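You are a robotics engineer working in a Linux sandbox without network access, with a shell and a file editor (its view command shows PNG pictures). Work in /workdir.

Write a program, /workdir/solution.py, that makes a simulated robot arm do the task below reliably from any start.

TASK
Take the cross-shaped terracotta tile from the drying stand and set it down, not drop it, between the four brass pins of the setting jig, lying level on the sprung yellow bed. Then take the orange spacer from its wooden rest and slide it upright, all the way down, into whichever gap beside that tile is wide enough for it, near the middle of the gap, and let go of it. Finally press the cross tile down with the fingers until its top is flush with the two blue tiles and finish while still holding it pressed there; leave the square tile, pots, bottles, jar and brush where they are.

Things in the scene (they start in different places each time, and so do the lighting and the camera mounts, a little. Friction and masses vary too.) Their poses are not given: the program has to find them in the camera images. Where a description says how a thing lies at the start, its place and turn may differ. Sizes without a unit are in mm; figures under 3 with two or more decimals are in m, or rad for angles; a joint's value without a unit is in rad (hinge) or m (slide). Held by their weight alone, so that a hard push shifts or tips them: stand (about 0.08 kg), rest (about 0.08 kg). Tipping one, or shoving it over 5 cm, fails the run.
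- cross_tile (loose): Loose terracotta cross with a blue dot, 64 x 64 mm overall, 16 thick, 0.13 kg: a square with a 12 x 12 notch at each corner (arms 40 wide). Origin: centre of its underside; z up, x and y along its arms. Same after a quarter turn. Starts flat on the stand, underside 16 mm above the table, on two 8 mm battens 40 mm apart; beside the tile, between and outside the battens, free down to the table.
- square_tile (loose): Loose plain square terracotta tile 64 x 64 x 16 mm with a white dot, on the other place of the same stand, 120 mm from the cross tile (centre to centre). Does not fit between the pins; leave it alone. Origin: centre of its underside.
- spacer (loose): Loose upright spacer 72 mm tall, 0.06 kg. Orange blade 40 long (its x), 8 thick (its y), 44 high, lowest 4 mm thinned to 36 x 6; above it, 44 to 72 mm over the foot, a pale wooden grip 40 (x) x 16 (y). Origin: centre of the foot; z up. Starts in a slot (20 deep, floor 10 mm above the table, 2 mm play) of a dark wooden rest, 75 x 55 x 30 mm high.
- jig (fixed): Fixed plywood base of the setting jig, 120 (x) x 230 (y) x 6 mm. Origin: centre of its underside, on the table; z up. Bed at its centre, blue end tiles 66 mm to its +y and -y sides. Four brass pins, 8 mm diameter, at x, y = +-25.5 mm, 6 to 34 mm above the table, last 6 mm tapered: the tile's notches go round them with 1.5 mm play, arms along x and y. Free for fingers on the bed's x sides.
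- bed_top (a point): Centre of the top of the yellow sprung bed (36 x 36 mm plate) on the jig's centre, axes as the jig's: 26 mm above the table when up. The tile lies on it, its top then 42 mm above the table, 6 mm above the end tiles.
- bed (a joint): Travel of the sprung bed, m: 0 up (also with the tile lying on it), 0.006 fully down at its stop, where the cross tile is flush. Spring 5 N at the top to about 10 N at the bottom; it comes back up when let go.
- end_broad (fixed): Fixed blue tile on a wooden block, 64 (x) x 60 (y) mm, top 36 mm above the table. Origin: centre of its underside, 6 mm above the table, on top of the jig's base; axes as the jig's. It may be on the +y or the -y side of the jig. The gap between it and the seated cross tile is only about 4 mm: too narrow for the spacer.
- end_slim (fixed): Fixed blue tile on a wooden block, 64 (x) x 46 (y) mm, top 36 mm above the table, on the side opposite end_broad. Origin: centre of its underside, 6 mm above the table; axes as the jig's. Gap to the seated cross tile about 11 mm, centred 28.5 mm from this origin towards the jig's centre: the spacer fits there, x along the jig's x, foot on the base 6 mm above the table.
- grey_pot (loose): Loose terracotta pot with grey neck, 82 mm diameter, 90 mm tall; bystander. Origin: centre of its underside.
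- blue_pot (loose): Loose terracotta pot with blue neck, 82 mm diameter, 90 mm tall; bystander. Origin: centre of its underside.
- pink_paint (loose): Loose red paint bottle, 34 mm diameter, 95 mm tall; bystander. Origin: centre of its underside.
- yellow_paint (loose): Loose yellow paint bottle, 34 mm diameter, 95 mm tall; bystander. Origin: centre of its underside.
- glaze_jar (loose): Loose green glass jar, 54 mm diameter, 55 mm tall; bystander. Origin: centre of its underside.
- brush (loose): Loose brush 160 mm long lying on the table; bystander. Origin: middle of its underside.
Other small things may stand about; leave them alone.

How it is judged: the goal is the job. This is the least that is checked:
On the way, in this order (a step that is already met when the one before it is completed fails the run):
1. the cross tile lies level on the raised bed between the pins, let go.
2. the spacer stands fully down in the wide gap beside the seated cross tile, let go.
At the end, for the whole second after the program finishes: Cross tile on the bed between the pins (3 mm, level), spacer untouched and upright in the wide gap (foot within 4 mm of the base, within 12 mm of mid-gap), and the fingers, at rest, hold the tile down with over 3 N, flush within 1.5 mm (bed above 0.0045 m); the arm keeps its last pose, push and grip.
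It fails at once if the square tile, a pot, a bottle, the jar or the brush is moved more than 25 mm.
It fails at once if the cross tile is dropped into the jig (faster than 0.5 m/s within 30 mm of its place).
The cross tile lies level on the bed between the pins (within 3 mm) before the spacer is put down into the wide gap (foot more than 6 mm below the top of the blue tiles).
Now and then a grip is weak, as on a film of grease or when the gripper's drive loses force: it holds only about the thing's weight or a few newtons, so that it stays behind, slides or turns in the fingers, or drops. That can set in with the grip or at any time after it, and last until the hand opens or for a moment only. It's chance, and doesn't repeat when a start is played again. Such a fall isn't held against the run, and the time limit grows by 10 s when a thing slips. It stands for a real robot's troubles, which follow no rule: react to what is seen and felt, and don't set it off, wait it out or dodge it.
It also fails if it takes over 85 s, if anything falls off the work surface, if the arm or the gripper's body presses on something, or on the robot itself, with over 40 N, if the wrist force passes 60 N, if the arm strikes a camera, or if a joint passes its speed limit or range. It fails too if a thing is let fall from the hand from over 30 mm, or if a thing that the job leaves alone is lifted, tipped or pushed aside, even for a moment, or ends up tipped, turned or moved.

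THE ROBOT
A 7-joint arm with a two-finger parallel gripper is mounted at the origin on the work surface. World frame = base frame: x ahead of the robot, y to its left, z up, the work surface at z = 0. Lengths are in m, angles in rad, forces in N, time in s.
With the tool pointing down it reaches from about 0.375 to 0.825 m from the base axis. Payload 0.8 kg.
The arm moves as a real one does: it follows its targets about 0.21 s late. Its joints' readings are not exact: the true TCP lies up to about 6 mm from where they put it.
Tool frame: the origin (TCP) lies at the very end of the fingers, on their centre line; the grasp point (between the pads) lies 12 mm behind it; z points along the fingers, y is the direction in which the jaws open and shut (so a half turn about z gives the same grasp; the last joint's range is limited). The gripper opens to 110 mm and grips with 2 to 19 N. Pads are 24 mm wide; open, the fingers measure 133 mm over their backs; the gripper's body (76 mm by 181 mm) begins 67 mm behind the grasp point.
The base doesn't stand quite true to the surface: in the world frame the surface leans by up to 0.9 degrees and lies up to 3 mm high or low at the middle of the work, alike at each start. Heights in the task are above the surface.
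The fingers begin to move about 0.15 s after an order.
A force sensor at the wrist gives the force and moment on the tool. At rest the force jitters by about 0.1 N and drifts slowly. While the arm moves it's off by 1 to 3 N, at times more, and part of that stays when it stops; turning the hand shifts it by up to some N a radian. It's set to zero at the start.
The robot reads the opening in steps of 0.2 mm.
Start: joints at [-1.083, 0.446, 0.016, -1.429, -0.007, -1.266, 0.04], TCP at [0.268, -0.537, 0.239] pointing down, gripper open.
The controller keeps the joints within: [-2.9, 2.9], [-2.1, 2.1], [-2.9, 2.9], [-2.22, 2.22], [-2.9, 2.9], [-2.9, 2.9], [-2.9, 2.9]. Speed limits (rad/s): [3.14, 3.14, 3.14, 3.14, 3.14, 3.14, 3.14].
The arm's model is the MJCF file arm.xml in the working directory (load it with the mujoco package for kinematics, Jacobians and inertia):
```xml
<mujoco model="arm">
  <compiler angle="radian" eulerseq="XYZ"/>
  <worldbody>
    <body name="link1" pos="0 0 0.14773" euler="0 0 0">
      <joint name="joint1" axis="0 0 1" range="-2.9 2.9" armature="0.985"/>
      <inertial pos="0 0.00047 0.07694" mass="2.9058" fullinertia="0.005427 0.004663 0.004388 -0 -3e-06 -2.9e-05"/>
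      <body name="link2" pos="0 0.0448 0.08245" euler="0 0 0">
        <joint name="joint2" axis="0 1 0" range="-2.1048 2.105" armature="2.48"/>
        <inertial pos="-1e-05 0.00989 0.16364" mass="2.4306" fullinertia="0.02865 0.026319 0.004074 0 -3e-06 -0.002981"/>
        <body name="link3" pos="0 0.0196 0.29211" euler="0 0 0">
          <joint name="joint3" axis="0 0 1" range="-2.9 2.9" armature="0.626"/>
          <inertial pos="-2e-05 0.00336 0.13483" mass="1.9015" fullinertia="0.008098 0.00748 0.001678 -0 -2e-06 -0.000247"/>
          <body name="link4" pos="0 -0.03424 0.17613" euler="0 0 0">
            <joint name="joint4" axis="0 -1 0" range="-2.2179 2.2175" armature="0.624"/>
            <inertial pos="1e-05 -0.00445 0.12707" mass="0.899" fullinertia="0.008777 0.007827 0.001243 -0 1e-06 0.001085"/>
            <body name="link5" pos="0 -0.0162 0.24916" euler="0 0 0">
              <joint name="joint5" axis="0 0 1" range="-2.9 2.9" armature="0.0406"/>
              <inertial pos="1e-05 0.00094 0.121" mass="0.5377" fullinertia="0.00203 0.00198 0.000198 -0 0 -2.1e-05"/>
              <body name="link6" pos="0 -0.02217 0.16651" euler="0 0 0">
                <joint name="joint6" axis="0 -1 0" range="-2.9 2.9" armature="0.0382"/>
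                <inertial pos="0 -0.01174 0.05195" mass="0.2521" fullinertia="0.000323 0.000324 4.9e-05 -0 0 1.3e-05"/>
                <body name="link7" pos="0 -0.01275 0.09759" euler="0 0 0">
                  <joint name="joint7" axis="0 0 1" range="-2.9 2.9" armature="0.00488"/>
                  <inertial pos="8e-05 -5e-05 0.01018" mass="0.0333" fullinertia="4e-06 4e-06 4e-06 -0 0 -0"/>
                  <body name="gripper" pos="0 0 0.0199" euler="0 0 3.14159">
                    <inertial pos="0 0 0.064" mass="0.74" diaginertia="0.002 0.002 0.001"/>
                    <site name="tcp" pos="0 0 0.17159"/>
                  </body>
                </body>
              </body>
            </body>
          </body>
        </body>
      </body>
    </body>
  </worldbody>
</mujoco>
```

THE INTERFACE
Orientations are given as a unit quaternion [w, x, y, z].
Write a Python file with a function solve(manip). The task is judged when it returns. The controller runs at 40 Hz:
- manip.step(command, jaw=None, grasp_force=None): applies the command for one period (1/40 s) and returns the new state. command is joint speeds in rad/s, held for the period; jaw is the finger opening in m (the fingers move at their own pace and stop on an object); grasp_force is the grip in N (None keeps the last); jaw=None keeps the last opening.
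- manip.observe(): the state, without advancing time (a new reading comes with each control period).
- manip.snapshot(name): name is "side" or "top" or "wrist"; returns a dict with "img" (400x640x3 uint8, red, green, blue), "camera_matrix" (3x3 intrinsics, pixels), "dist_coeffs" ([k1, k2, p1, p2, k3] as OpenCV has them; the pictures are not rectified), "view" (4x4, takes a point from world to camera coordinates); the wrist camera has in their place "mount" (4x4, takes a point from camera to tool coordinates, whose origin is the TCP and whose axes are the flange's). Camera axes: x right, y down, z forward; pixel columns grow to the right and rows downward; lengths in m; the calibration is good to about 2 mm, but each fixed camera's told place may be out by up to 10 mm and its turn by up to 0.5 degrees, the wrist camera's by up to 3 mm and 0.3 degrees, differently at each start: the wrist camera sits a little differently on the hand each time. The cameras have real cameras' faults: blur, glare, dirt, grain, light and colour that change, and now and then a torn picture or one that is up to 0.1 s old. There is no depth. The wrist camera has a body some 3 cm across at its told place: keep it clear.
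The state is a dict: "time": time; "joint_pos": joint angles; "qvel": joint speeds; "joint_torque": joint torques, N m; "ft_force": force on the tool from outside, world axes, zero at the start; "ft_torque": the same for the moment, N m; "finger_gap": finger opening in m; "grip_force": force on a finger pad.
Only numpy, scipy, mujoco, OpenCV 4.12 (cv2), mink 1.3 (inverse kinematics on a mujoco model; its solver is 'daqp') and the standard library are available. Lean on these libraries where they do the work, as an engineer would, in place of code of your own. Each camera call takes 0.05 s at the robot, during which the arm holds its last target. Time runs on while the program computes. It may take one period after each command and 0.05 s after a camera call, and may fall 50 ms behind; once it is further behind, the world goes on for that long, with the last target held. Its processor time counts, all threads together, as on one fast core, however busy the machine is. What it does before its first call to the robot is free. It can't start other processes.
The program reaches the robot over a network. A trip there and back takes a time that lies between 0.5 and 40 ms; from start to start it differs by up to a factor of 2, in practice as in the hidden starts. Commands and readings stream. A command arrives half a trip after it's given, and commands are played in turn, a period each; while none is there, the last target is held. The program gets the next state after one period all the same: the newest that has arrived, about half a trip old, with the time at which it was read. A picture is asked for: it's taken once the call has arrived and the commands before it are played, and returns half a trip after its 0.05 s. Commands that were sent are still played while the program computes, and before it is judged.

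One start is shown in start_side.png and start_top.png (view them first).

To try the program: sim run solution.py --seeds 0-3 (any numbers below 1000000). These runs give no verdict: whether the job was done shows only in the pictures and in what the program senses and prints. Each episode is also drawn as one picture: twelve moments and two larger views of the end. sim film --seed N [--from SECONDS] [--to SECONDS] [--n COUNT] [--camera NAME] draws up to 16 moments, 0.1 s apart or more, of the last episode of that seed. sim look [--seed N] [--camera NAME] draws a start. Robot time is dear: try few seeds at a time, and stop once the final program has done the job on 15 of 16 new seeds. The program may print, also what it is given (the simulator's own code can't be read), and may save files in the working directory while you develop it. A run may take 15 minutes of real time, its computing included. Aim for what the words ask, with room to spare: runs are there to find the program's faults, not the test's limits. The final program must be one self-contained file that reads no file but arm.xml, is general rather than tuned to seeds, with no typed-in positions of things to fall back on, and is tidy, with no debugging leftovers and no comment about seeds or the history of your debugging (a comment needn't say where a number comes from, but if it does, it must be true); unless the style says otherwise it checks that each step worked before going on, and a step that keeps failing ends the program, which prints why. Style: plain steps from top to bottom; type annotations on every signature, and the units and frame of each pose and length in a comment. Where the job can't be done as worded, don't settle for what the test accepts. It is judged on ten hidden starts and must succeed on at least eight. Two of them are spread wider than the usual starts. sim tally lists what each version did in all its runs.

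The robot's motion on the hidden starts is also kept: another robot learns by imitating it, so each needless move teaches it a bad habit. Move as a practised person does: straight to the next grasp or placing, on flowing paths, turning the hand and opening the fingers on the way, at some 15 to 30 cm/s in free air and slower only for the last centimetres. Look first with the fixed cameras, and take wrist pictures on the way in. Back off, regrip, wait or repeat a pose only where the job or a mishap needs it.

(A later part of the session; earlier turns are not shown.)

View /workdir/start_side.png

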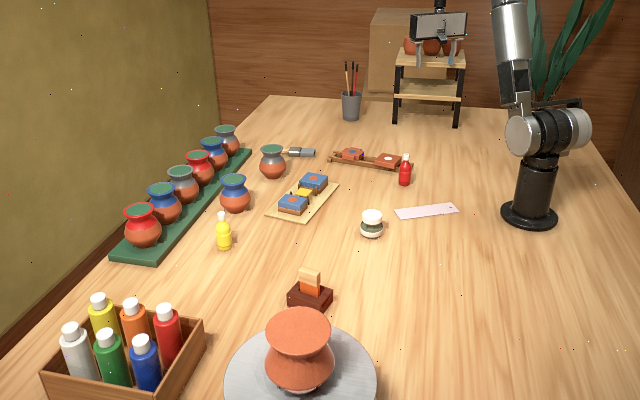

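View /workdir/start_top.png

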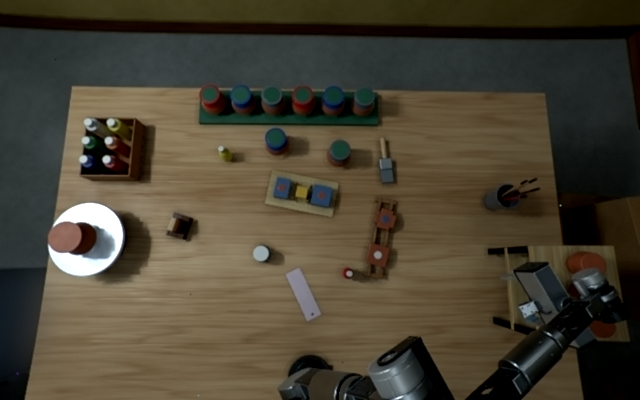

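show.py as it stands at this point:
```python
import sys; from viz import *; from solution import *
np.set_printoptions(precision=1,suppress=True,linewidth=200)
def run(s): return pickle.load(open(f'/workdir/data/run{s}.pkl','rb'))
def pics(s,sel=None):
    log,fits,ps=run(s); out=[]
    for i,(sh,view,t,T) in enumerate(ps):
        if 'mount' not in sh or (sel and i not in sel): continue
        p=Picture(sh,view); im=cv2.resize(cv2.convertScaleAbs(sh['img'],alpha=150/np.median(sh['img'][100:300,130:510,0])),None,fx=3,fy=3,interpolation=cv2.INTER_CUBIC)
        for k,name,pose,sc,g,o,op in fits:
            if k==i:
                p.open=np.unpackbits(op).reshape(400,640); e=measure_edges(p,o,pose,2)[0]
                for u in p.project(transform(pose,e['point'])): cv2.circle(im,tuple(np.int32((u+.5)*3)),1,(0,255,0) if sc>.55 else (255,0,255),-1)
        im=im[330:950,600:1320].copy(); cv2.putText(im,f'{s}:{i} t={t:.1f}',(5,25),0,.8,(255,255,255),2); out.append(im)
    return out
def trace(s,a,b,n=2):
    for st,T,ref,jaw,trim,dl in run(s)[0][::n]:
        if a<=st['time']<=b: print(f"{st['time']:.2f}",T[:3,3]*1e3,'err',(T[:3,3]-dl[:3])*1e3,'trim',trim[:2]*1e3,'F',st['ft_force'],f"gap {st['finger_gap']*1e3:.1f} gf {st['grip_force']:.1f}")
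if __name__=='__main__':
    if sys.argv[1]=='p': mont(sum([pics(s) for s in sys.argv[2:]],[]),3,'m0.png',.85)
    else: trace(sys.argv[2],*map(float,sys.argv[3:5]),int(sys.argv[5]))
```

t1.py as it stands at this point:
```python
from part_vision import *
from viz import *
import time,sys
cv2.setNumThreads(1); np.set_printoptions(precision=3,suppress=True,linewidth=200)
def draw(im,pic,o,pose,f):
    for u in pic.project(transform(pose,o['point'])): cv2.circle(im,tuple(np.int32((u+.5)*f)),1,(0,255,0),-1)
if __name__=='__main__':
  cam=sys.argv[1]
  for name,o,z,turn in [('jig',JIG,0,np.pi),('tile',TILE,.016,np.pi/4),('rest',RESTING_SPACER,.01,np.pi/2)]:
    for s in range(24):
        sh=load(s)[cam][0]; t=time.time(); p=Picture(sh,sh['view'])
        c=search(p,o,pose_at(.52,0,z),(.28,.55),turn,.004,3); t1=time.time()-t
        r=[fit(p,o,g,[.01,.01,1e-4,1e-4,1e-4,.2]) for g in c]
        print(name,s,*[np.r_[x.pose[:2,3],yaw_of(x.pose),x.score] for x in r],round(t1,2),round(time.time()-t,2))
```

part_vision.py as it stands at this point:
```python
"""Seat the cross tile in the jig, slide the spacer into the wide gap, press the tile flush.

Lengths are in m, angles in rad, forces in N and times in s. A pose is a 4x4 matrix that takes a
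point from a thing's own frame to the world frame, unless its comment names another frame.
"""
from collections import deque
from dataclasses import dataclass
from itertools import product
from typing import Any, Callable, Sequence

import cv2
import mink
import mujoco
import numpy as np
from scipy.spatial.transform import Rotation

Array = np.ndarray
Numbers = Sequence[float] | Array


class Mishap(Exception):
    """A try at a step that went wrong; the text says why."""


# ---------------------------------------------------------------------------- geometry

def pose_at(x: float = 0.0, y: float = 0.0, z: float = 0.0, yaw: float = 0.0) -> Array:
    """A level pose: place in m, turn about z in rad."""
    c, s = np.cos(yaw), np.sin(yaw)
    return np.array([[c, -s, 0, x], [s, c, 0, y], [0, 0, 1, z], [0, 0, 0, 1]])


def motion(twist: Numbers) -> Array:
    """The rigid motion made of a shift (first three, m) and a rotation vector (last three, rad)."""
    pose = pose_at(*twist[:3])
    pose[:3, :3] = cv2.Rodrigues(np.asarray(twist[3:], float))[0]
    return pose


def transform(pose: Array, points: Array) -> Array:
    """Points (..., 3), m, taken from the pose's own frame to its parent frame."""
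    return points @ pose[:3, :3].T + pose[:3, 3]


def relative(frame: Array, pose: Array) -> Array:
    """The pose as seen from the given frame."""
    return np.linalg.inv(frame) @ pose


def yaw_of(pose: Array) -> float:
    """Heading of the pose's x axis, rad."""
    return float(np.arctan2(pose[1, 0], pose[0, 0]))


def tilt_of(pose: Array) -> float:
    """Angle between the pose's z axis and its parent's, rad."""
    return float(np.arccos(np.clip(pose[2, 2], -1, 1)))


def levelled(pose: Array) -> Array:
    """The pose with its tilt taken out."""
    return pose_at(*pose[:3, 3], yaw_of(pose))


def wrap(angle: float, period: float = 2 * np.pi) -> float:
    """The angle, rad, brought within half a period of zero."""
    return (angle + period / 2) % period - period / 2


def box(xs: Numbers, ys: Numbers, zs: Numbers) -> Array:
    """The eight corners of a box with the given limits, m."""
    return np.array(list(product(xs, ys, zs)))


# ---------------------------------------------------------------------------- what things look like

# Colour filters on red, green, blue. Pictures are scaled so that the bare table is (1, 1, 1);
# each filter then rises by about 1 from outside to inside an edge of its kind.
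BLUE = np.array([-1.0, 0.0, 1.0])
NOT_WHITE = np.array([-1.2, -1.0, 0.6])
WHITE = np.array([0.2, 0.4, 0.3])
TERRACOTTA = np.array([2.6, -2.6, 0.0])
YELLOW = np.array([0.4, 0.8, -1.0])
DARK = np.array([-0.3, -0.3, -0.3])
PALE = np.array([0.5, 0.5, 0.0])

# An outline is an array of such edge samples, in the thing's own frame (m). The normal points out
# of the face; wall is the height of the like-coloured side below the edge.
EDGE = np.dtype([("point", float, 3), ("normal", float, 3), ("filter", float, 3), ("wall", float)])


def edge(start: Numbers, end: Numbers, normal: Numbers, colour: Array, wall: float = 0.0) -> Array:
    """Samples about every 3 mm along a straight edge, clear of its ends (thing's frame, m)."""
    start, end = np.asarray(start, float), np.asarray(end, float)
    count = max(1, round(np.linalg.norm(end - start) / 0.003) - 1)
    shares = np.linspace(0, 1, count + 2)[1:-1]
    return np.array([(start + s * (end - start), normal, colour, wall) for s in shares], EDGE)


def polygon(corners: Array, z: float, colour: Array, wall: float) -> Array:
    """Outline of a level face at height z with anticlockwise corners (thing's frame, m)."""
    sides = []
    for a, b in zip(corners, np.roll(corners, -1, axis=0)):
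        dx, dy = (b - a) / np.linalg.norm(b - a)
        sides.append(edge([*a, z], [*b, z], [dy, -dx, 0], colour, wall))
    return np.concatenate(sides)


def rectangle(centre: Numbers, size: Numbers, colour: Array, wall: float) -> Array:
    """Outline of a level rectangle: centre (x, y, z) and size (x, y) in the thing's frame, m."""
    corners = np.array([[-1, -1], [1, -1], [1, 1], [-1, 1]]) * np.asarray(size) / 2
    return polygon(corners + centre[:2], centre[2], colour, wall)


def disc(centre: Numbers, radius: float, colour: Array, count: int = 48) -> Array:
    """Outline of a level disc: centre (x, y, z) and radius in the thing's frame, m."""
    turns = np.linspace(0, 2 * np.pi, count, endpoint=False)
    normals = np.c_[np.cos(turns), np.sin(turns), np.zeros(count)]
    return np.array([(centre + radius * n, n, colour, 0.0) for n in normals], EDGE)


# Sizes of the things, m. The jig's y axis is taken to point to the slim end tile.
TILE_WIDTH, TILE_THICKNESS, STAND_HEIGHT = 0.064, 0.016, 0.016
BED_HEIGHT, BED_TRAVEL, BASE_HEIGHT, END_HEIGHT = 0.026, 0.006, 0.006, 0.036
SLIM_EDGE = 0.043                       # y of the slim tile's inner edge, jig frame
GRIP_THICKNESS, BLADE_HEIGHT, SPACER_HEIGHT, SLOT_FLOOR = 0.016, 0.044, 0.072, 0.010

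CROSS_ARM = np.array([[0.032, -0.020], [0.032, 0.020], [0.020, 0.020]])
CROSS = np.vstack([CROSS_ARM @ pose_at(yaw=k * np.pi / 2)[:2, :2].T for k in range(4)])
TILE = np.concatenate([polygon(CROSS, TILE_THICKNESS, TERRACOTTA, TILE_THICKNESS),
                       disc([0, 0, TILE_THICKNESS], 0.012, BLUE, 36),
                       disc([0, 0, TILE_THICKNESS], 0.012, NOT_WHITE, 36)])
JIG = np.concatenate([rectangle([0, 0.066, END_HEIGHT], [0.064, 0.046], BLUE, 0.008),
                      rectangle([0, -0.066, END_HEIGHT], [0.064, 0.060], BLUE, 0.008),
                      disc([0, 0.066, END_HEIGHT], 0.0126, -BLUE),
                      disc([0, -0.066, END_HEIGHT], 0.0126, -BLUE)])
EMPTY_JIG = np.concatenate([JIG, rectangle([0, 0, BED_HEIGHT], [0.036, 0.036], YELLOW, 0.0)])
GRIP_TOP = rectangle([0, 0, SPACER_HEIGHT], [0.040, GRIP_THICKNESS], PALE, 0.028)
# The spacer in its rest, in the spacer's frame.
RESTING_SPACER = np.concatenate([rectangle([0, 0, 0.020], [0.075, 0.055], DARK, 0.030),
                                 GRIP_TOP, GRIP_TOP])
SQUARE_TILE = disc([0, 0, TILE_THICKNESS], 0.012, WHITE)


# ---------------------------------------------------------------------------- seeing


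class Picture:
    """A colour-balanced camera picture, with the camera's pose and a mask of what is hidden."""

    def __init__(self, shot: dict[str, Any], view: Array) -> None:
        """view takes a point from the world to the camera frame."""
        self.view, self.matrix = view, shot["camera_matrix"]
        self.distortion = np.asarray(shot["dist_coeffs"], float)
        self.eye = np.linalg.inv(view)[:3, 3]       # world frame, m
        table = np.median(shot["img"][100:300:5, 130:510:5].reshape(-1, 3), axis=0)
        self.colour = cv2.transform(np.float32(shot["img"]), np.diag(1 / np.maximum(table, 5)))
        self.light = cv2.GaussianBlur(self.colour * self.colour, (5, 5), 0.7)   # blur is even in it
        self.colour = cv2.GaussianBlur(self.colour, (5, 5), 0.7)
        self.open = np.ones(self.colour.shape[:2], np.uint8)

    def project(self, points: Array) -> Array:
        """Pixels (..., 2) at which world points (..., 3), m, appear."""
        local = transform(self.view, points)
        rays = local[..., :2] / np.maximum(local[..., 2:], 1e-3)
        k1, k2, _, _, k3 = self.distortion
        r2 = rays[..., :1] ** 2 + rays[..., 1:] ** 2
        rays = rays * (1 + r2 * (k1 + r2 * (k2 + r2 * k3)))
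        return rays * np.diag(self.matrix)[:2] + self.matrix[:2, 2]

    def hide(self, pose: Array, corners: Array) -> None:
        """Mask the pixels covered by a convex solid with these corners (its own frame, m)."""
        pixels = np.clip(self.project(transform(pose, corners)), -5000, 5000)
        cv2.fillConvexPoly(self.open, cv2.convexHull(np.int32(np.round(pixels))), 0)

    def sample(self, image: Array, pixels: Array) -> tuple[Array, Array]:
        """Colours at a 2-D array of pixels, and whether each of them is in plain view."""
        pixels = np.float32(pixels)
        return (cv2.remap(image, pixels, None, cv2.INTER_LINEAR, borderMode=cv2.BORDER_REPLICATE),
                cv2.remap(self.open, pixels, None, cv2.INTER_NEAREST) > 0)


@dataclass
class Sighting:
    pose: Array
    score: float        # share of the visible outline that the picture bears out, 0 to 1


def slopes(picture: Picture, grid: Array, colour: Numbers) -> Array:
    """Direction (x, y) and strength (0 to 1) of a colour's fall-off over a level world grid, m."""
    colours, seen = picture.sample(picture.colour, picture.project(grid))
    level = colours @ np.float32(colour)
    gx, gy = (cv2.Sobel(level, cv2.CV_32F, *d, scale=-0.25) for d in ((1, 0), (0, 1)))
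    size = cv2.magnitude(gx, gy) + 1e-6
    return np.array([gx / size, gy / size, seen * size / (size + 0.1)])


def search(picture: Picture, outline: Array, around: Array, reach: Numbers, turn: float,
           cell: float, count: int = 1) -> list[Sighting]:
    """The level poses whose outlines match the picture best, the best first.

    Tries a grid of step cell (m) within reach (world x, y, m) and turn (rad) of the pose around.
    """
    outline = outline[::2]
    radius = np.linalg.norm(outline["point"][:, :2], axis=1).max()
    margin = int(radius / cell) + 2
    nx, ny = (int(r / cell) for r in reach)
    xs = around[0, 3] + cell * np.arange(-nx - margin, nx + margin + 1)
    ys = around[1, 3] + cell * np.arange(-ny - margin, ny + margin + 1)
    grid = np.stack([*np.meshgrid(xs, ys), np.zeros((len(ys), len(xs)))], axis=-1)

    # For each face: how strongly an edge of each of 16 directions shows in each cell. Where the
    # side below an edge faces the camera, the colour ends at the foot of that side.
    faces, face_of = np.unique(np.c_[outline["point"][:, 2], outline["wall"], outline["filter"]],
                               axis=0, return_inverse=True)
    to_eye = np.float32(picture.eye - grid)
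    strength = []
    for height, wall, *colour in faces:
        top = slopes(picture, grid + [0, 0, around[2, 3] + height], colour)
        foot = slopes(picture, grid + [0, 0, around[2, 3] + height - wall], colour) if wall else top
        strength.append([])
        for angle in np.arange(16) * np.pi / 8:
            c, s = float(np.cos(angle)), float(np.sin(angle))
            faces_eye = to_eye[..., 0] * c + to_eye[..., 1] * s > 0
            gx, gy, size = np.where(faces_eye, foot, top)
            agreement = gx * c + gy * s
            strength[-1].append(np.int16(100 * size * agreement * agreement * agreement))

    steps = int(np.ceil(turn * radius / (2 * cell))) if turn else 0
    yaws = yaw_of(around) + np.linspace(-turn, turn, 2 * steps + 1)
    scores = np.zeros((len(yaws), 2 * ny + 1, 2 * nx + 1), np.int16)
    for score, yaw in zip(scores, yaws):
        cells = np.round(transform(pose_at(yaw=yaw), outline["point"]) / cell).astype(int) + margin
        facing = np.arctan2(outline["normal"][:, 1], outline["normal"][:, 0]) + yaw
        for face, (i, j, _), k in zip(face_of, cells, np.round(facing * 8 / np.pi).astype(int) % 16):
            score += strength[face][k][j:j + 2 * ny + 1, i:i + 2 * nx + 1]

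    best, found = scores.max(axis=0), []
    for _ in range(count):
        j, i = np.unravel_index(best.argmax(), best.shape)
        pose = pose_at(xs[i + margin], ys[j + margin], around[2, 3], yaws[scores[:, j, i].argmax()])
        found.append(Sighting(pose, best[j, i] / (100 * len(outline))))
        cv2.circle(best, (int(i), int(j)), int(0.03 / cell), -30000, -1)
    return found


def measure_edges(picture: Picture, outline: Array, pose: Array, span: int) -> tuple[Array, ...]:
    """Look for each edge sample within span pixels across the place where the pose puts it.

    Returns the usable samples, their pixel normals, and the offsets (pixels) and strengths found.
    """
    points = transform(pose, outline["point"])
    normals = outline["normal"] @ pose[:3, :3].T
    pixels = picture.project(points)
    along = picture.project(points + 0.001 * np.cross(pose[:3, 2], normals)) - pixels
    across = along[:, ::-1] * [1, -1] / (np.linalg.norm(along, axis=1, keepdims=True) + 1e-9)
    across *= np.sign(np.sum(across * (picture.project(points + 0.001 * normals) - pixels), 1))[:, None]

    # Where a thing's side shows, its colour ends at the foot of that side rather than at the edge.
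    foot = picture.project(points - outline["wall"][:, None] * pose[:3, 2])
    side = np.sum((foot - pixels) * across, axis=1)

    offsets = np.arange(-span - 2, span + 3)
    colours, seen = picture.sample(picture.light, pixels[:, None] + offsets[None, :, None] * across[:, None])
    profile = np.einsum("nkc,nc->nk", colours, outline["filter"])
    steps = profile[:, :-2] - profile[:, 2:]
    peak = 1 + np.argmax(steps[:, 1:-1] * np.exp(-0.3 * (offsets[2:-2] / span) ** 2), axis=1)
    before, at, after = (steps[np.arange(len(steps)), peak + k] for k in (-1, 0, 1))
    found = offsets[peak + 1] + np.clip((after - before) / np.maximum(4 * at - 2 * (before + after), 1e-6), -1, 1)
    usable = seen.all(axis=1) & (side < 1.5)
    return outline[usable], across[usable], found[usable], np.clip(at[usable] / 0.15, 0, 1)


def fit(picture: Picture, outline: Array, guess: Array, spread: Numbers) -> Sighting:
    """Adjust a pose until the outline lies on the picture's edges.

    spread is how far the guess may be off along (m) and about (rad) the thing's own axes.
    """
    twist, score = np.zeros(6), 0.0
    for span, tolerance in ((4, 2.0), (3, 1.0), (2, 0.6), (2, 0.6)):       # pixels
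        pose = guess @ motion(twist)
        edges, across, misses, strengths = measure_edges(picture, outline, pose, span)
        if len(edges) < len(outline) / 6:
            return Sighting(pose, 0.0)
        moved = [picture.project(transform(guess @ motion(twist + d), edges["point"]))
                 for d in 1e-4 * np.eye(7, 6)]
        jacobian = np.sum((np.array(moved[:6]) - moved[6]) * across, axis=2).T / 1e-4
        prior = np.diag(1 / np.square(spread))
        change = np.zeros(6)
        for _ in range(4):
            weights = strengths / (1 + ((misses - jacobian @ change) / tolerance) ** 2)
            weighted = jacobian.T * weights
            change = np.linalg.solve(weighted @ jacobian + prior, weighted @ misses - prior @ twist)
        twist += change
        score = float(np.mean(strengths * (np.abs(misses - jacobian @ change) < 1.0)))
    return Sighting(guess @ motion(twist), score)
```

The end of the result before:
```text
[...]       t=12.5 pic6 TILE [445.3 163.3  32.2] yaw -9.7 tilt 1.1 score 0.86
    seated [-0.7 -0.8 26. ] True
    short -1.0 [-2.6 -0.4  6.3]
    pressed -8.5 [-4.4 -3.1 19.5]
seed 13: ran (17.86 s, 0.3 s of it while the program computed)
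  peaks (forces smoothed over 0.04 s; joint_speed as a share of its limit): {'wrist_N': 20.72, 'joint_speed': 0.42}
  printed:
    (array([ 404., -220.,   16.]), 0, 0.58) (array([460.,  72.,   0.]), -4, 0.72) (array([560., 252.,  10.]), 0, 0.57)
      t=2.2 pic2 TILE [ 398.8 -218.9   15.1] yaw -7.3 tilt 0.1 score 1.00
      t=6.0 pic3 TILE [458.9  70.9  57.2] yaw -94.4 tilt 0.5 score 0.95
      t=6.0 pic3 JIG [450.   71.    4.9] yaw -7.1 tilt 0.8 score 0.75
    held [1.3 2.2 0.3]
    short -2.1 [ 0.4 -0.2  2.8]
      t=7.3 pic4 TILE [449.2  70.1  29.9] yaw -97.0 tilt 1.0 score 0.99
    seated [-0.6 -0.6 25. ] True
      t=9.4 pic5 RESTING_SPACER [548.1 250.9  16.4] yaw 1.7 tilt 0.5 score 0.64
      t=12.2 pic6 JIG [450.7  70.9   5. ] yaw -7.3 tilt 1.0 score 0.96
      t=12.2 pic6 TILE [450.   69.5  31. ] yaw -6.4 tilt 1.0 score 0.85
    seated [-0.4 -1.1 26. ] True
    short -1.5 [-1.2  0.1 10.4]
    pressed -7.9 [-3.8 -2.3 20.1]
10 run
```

```bash
cd /workdir; python - <<'E'
from show import *
l,f,p=run(9)
mont([x[0]['img'] for x in p[:6]],3,'m0.png',1)
l,f,p=run(11)
i=np.argmax([np.linalg.norm(x[0]['ft_force']) for x in l]); t=l[i][0]['time']; trace(11,t-.5,t+.5,2)
E
```

View /workdir/pics/m0.png

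```text
2.54 [ 332.9 -289.2   75.6] err [ 0.6 -0.3 -3.4] trim [0. 0.] F [-0.3 -0.6  1.5] gap 84.0 gf 0.0
2.59 [ 332.8 -288.9   66.4] err [ 0.5 -0.1 -3.6] trim [0. 0.] F [-0.6 -0.1  0.4] gap 84.0 gf 0.0
2.64 [ 332.6 -288.7   57.3] err [ 0.4  0.1 -3.7] trim [0. 0.] F [ 0.1 -0.   0.5] gap 84.0 gf 0.0
2.69 [ 332.5 -288.6   48.3] err [ 0.2  0.2 -3.7] trim [0. 0.] F [ 0.3 -0.2  0.7] gap 84.0 gf 0.0
2.74 [ 332.3 -288.5   39.7] err [-0.   0.3 -3.5] trim [0. 0.] F [ 0.1 -0.4 -0.2] gap 84.0 gf 0.0
2.79 [ 332.1 -288.4   32.1] err [-0.2  0.4 -3.3] trim [0. 0.] F [ 1.4 -1.1  0.9] gap 84.0 gf 0.0
2.84 [ 331.9 -288.2   25.6] err [-0.4  0.6 -3. ] trim [0. 0.] F [ 0.7 -0.5  0.5] gap 84.0 gf 0.0
2.89 [ 331.6 -288.1   20.5] err [-0.7  0.7 -2.6] trim [0. 0.] F [ 0.7 -0.1  0.3] gap 84.0 gf 0.0
2.94 [ 331.4 -288.    17. ] err [-0.9  0.8 -2.3] trim [0. 0.] F [ 0.2 -0.2  0.3] gap 84.0 gf 0.0
2.99 [ 331.4 -288.1   16.3] err [-0.8  0.7  1.2] trim [0. 0.] F [-5.   4.3 31.2] gap 84.0 gf 15.4
3.04 [ 331.5 -288.2   16.3] err [-0.8  0.7  1.1] trim [0. 0.] F [-6.4  5.7 32.4] gap 84.0 gf 16.0
3.09 [ 331.5 -288.2   16.3] err [-0.8  0.7  1.2] trim [0. 0.] F [-5.5  4.4 24.5] gap 84.0 gf 12.1
3.14 [ 332.1 -288.4   16.5] err [-0.2  0.4  0.8] trim [0. 0.] F [-0.3  4.  12.8] gap 82.9 gf 6.2
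3.19 [ 332.9 -288.8   16.5] err [ 0.6 -0.   0.2] trim [0. 0.] F [2.3 0.9 8.3] gap 78.3 gf 4.0
3.24 [ 332.8 -288.9   16.5] err [ 0.5 -0.1  0.1] trim [0. 0.] F [1.2 0.3 7.3] gap 72.0 gf 3.8
3.29 [ 332.8 -288.8   16.5] err [ 0.6 -0.   0.1] trim [0. 0.] F [1.4 0.3 5.4] gap 65.1 gf 2.7
3.34 [ 332.8 -288.9   16.5] err [ 0.5 -0.   0.1] trim [0. 0.] F [1.1 0.3 5.6] gap 64.2 gf 20.1
3.39 [ 332.8 -288.9   16.5] err [ 0.5 -0.   0.1] trim [0. 0.] F [1.1 0.1 5.9] gap 64.2 gf 20.1
3.44 [ 332.8 -288.9   16.5] err [ 0.6 -0.   0.1] trim [0. 0.] F [1.1 0.  5.5] gap 64.2 gf 20.1
3.49 [ 332.8 -288.8   16.5] err [ 0.5 -0.   0.1] trim [0. 0.] F [1.  0.  5.6] gap 64.2 gf 20.1
3.54 [ 332.5 -288.7   16.6] err [ 0.2  0.2 -0. ] trim [0. 0.] F [ 1.3 -1.8 -0.2] gap 64.2 gf 18.9
```

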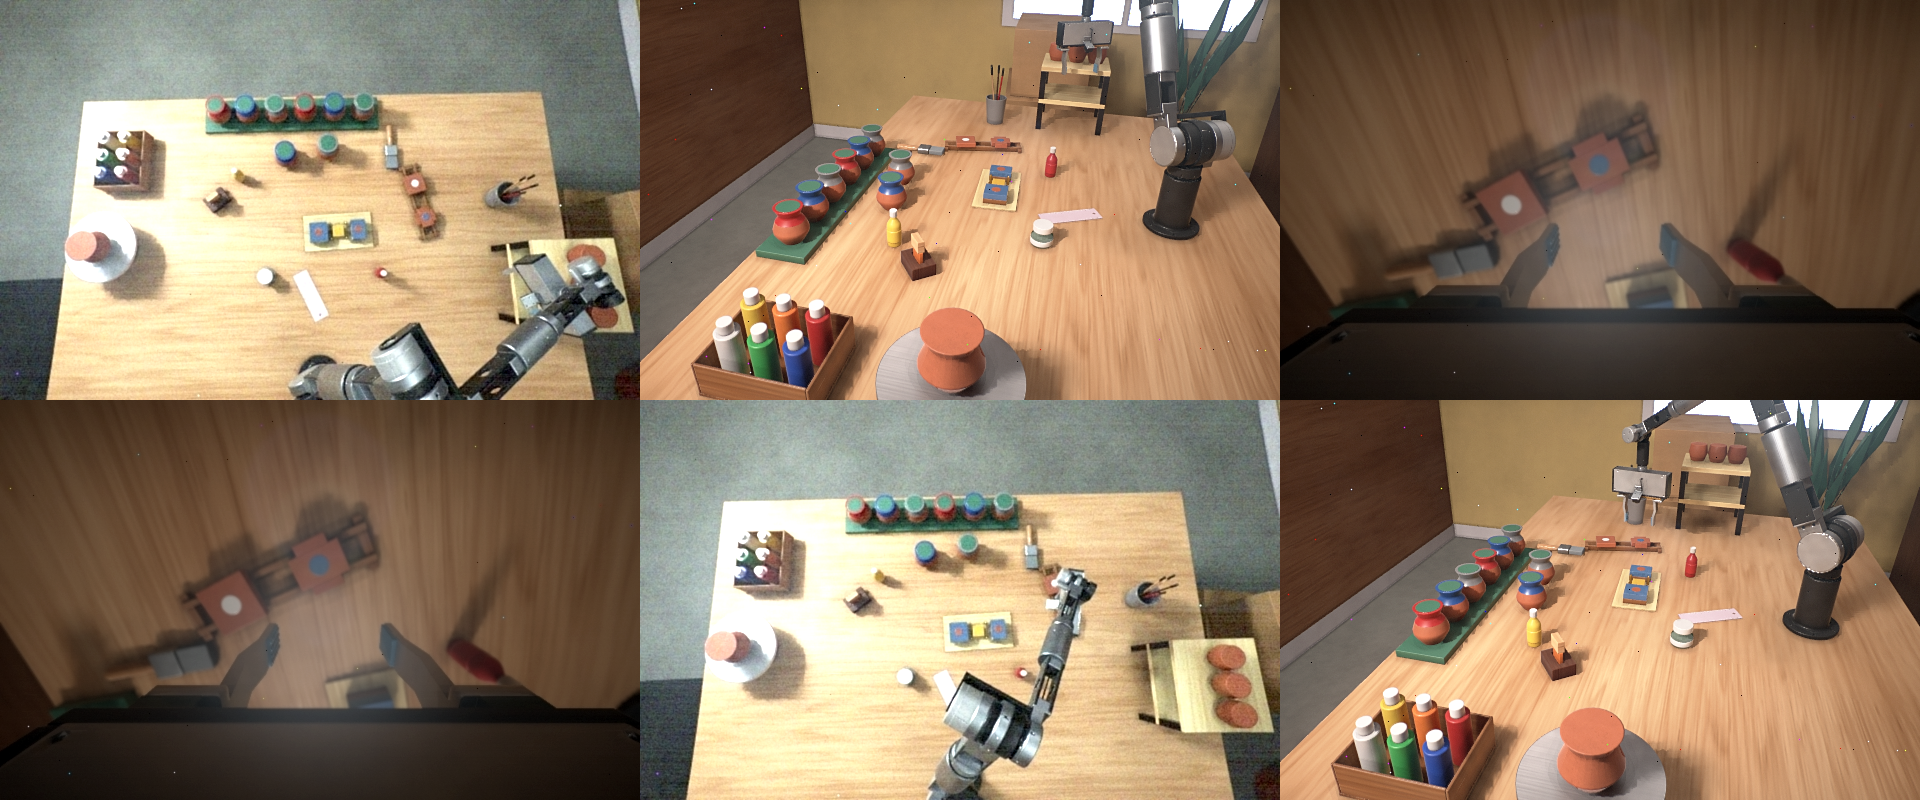

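```bash
cd /workdir; python - <<'E'
s=open('part_vision.py').read()
s=s.replace('''SQUARE_TILE = disc([0, 0, TILE_THICKNESS], 0.012, WHITE)
''','''SQUARE_TILE = disc([0, 0, TILE_THICKNESS], 0.012, WHITE)
BOTTLE = disc([0, 0, 0.095], 0.009, WHITE)
POT = disc([0, 0, 0.090], 0.027, GREEN)
JAR = disc([0, 0, 0.055], 0.026, WHITE)
''').replace('DARK = np','GREEN = np.array([-1.6, 1.6, 0.0])\nDARK = np')
open('part_vision.py','w').write(s)
E
cat > t5.py <<'E'
from t1 import *
ims=[]
for s in range(24):
    sh=load(s)['top'][0]; p=Picture(sh,sh['view']); im=cv2.resize(sh['img'],None,fx=1.3,fy=1.3)
    for o,n,c in [(BOTTLE,6,(255,0,0)),(POT,4,(0,0,255)),(JAR,2,(255,0,255))]:
        for r in search(p,o,pose_at(.5,0,0),(.28,.56),0,.004,n):
            u=p.project(transform(r.pose,o['point'].mean(0)[None]))[0]*1.3
            cv2.putText(im,f'{r.score*100:.0f}',(int(u[0])+5,int(u[1])),0,.4,c,1)
    ims.append(im[130:400,190:640])
mont(ims,4,'m0.png',1.08)
E
python t5.py
```

View /workdir/pics/m0.png

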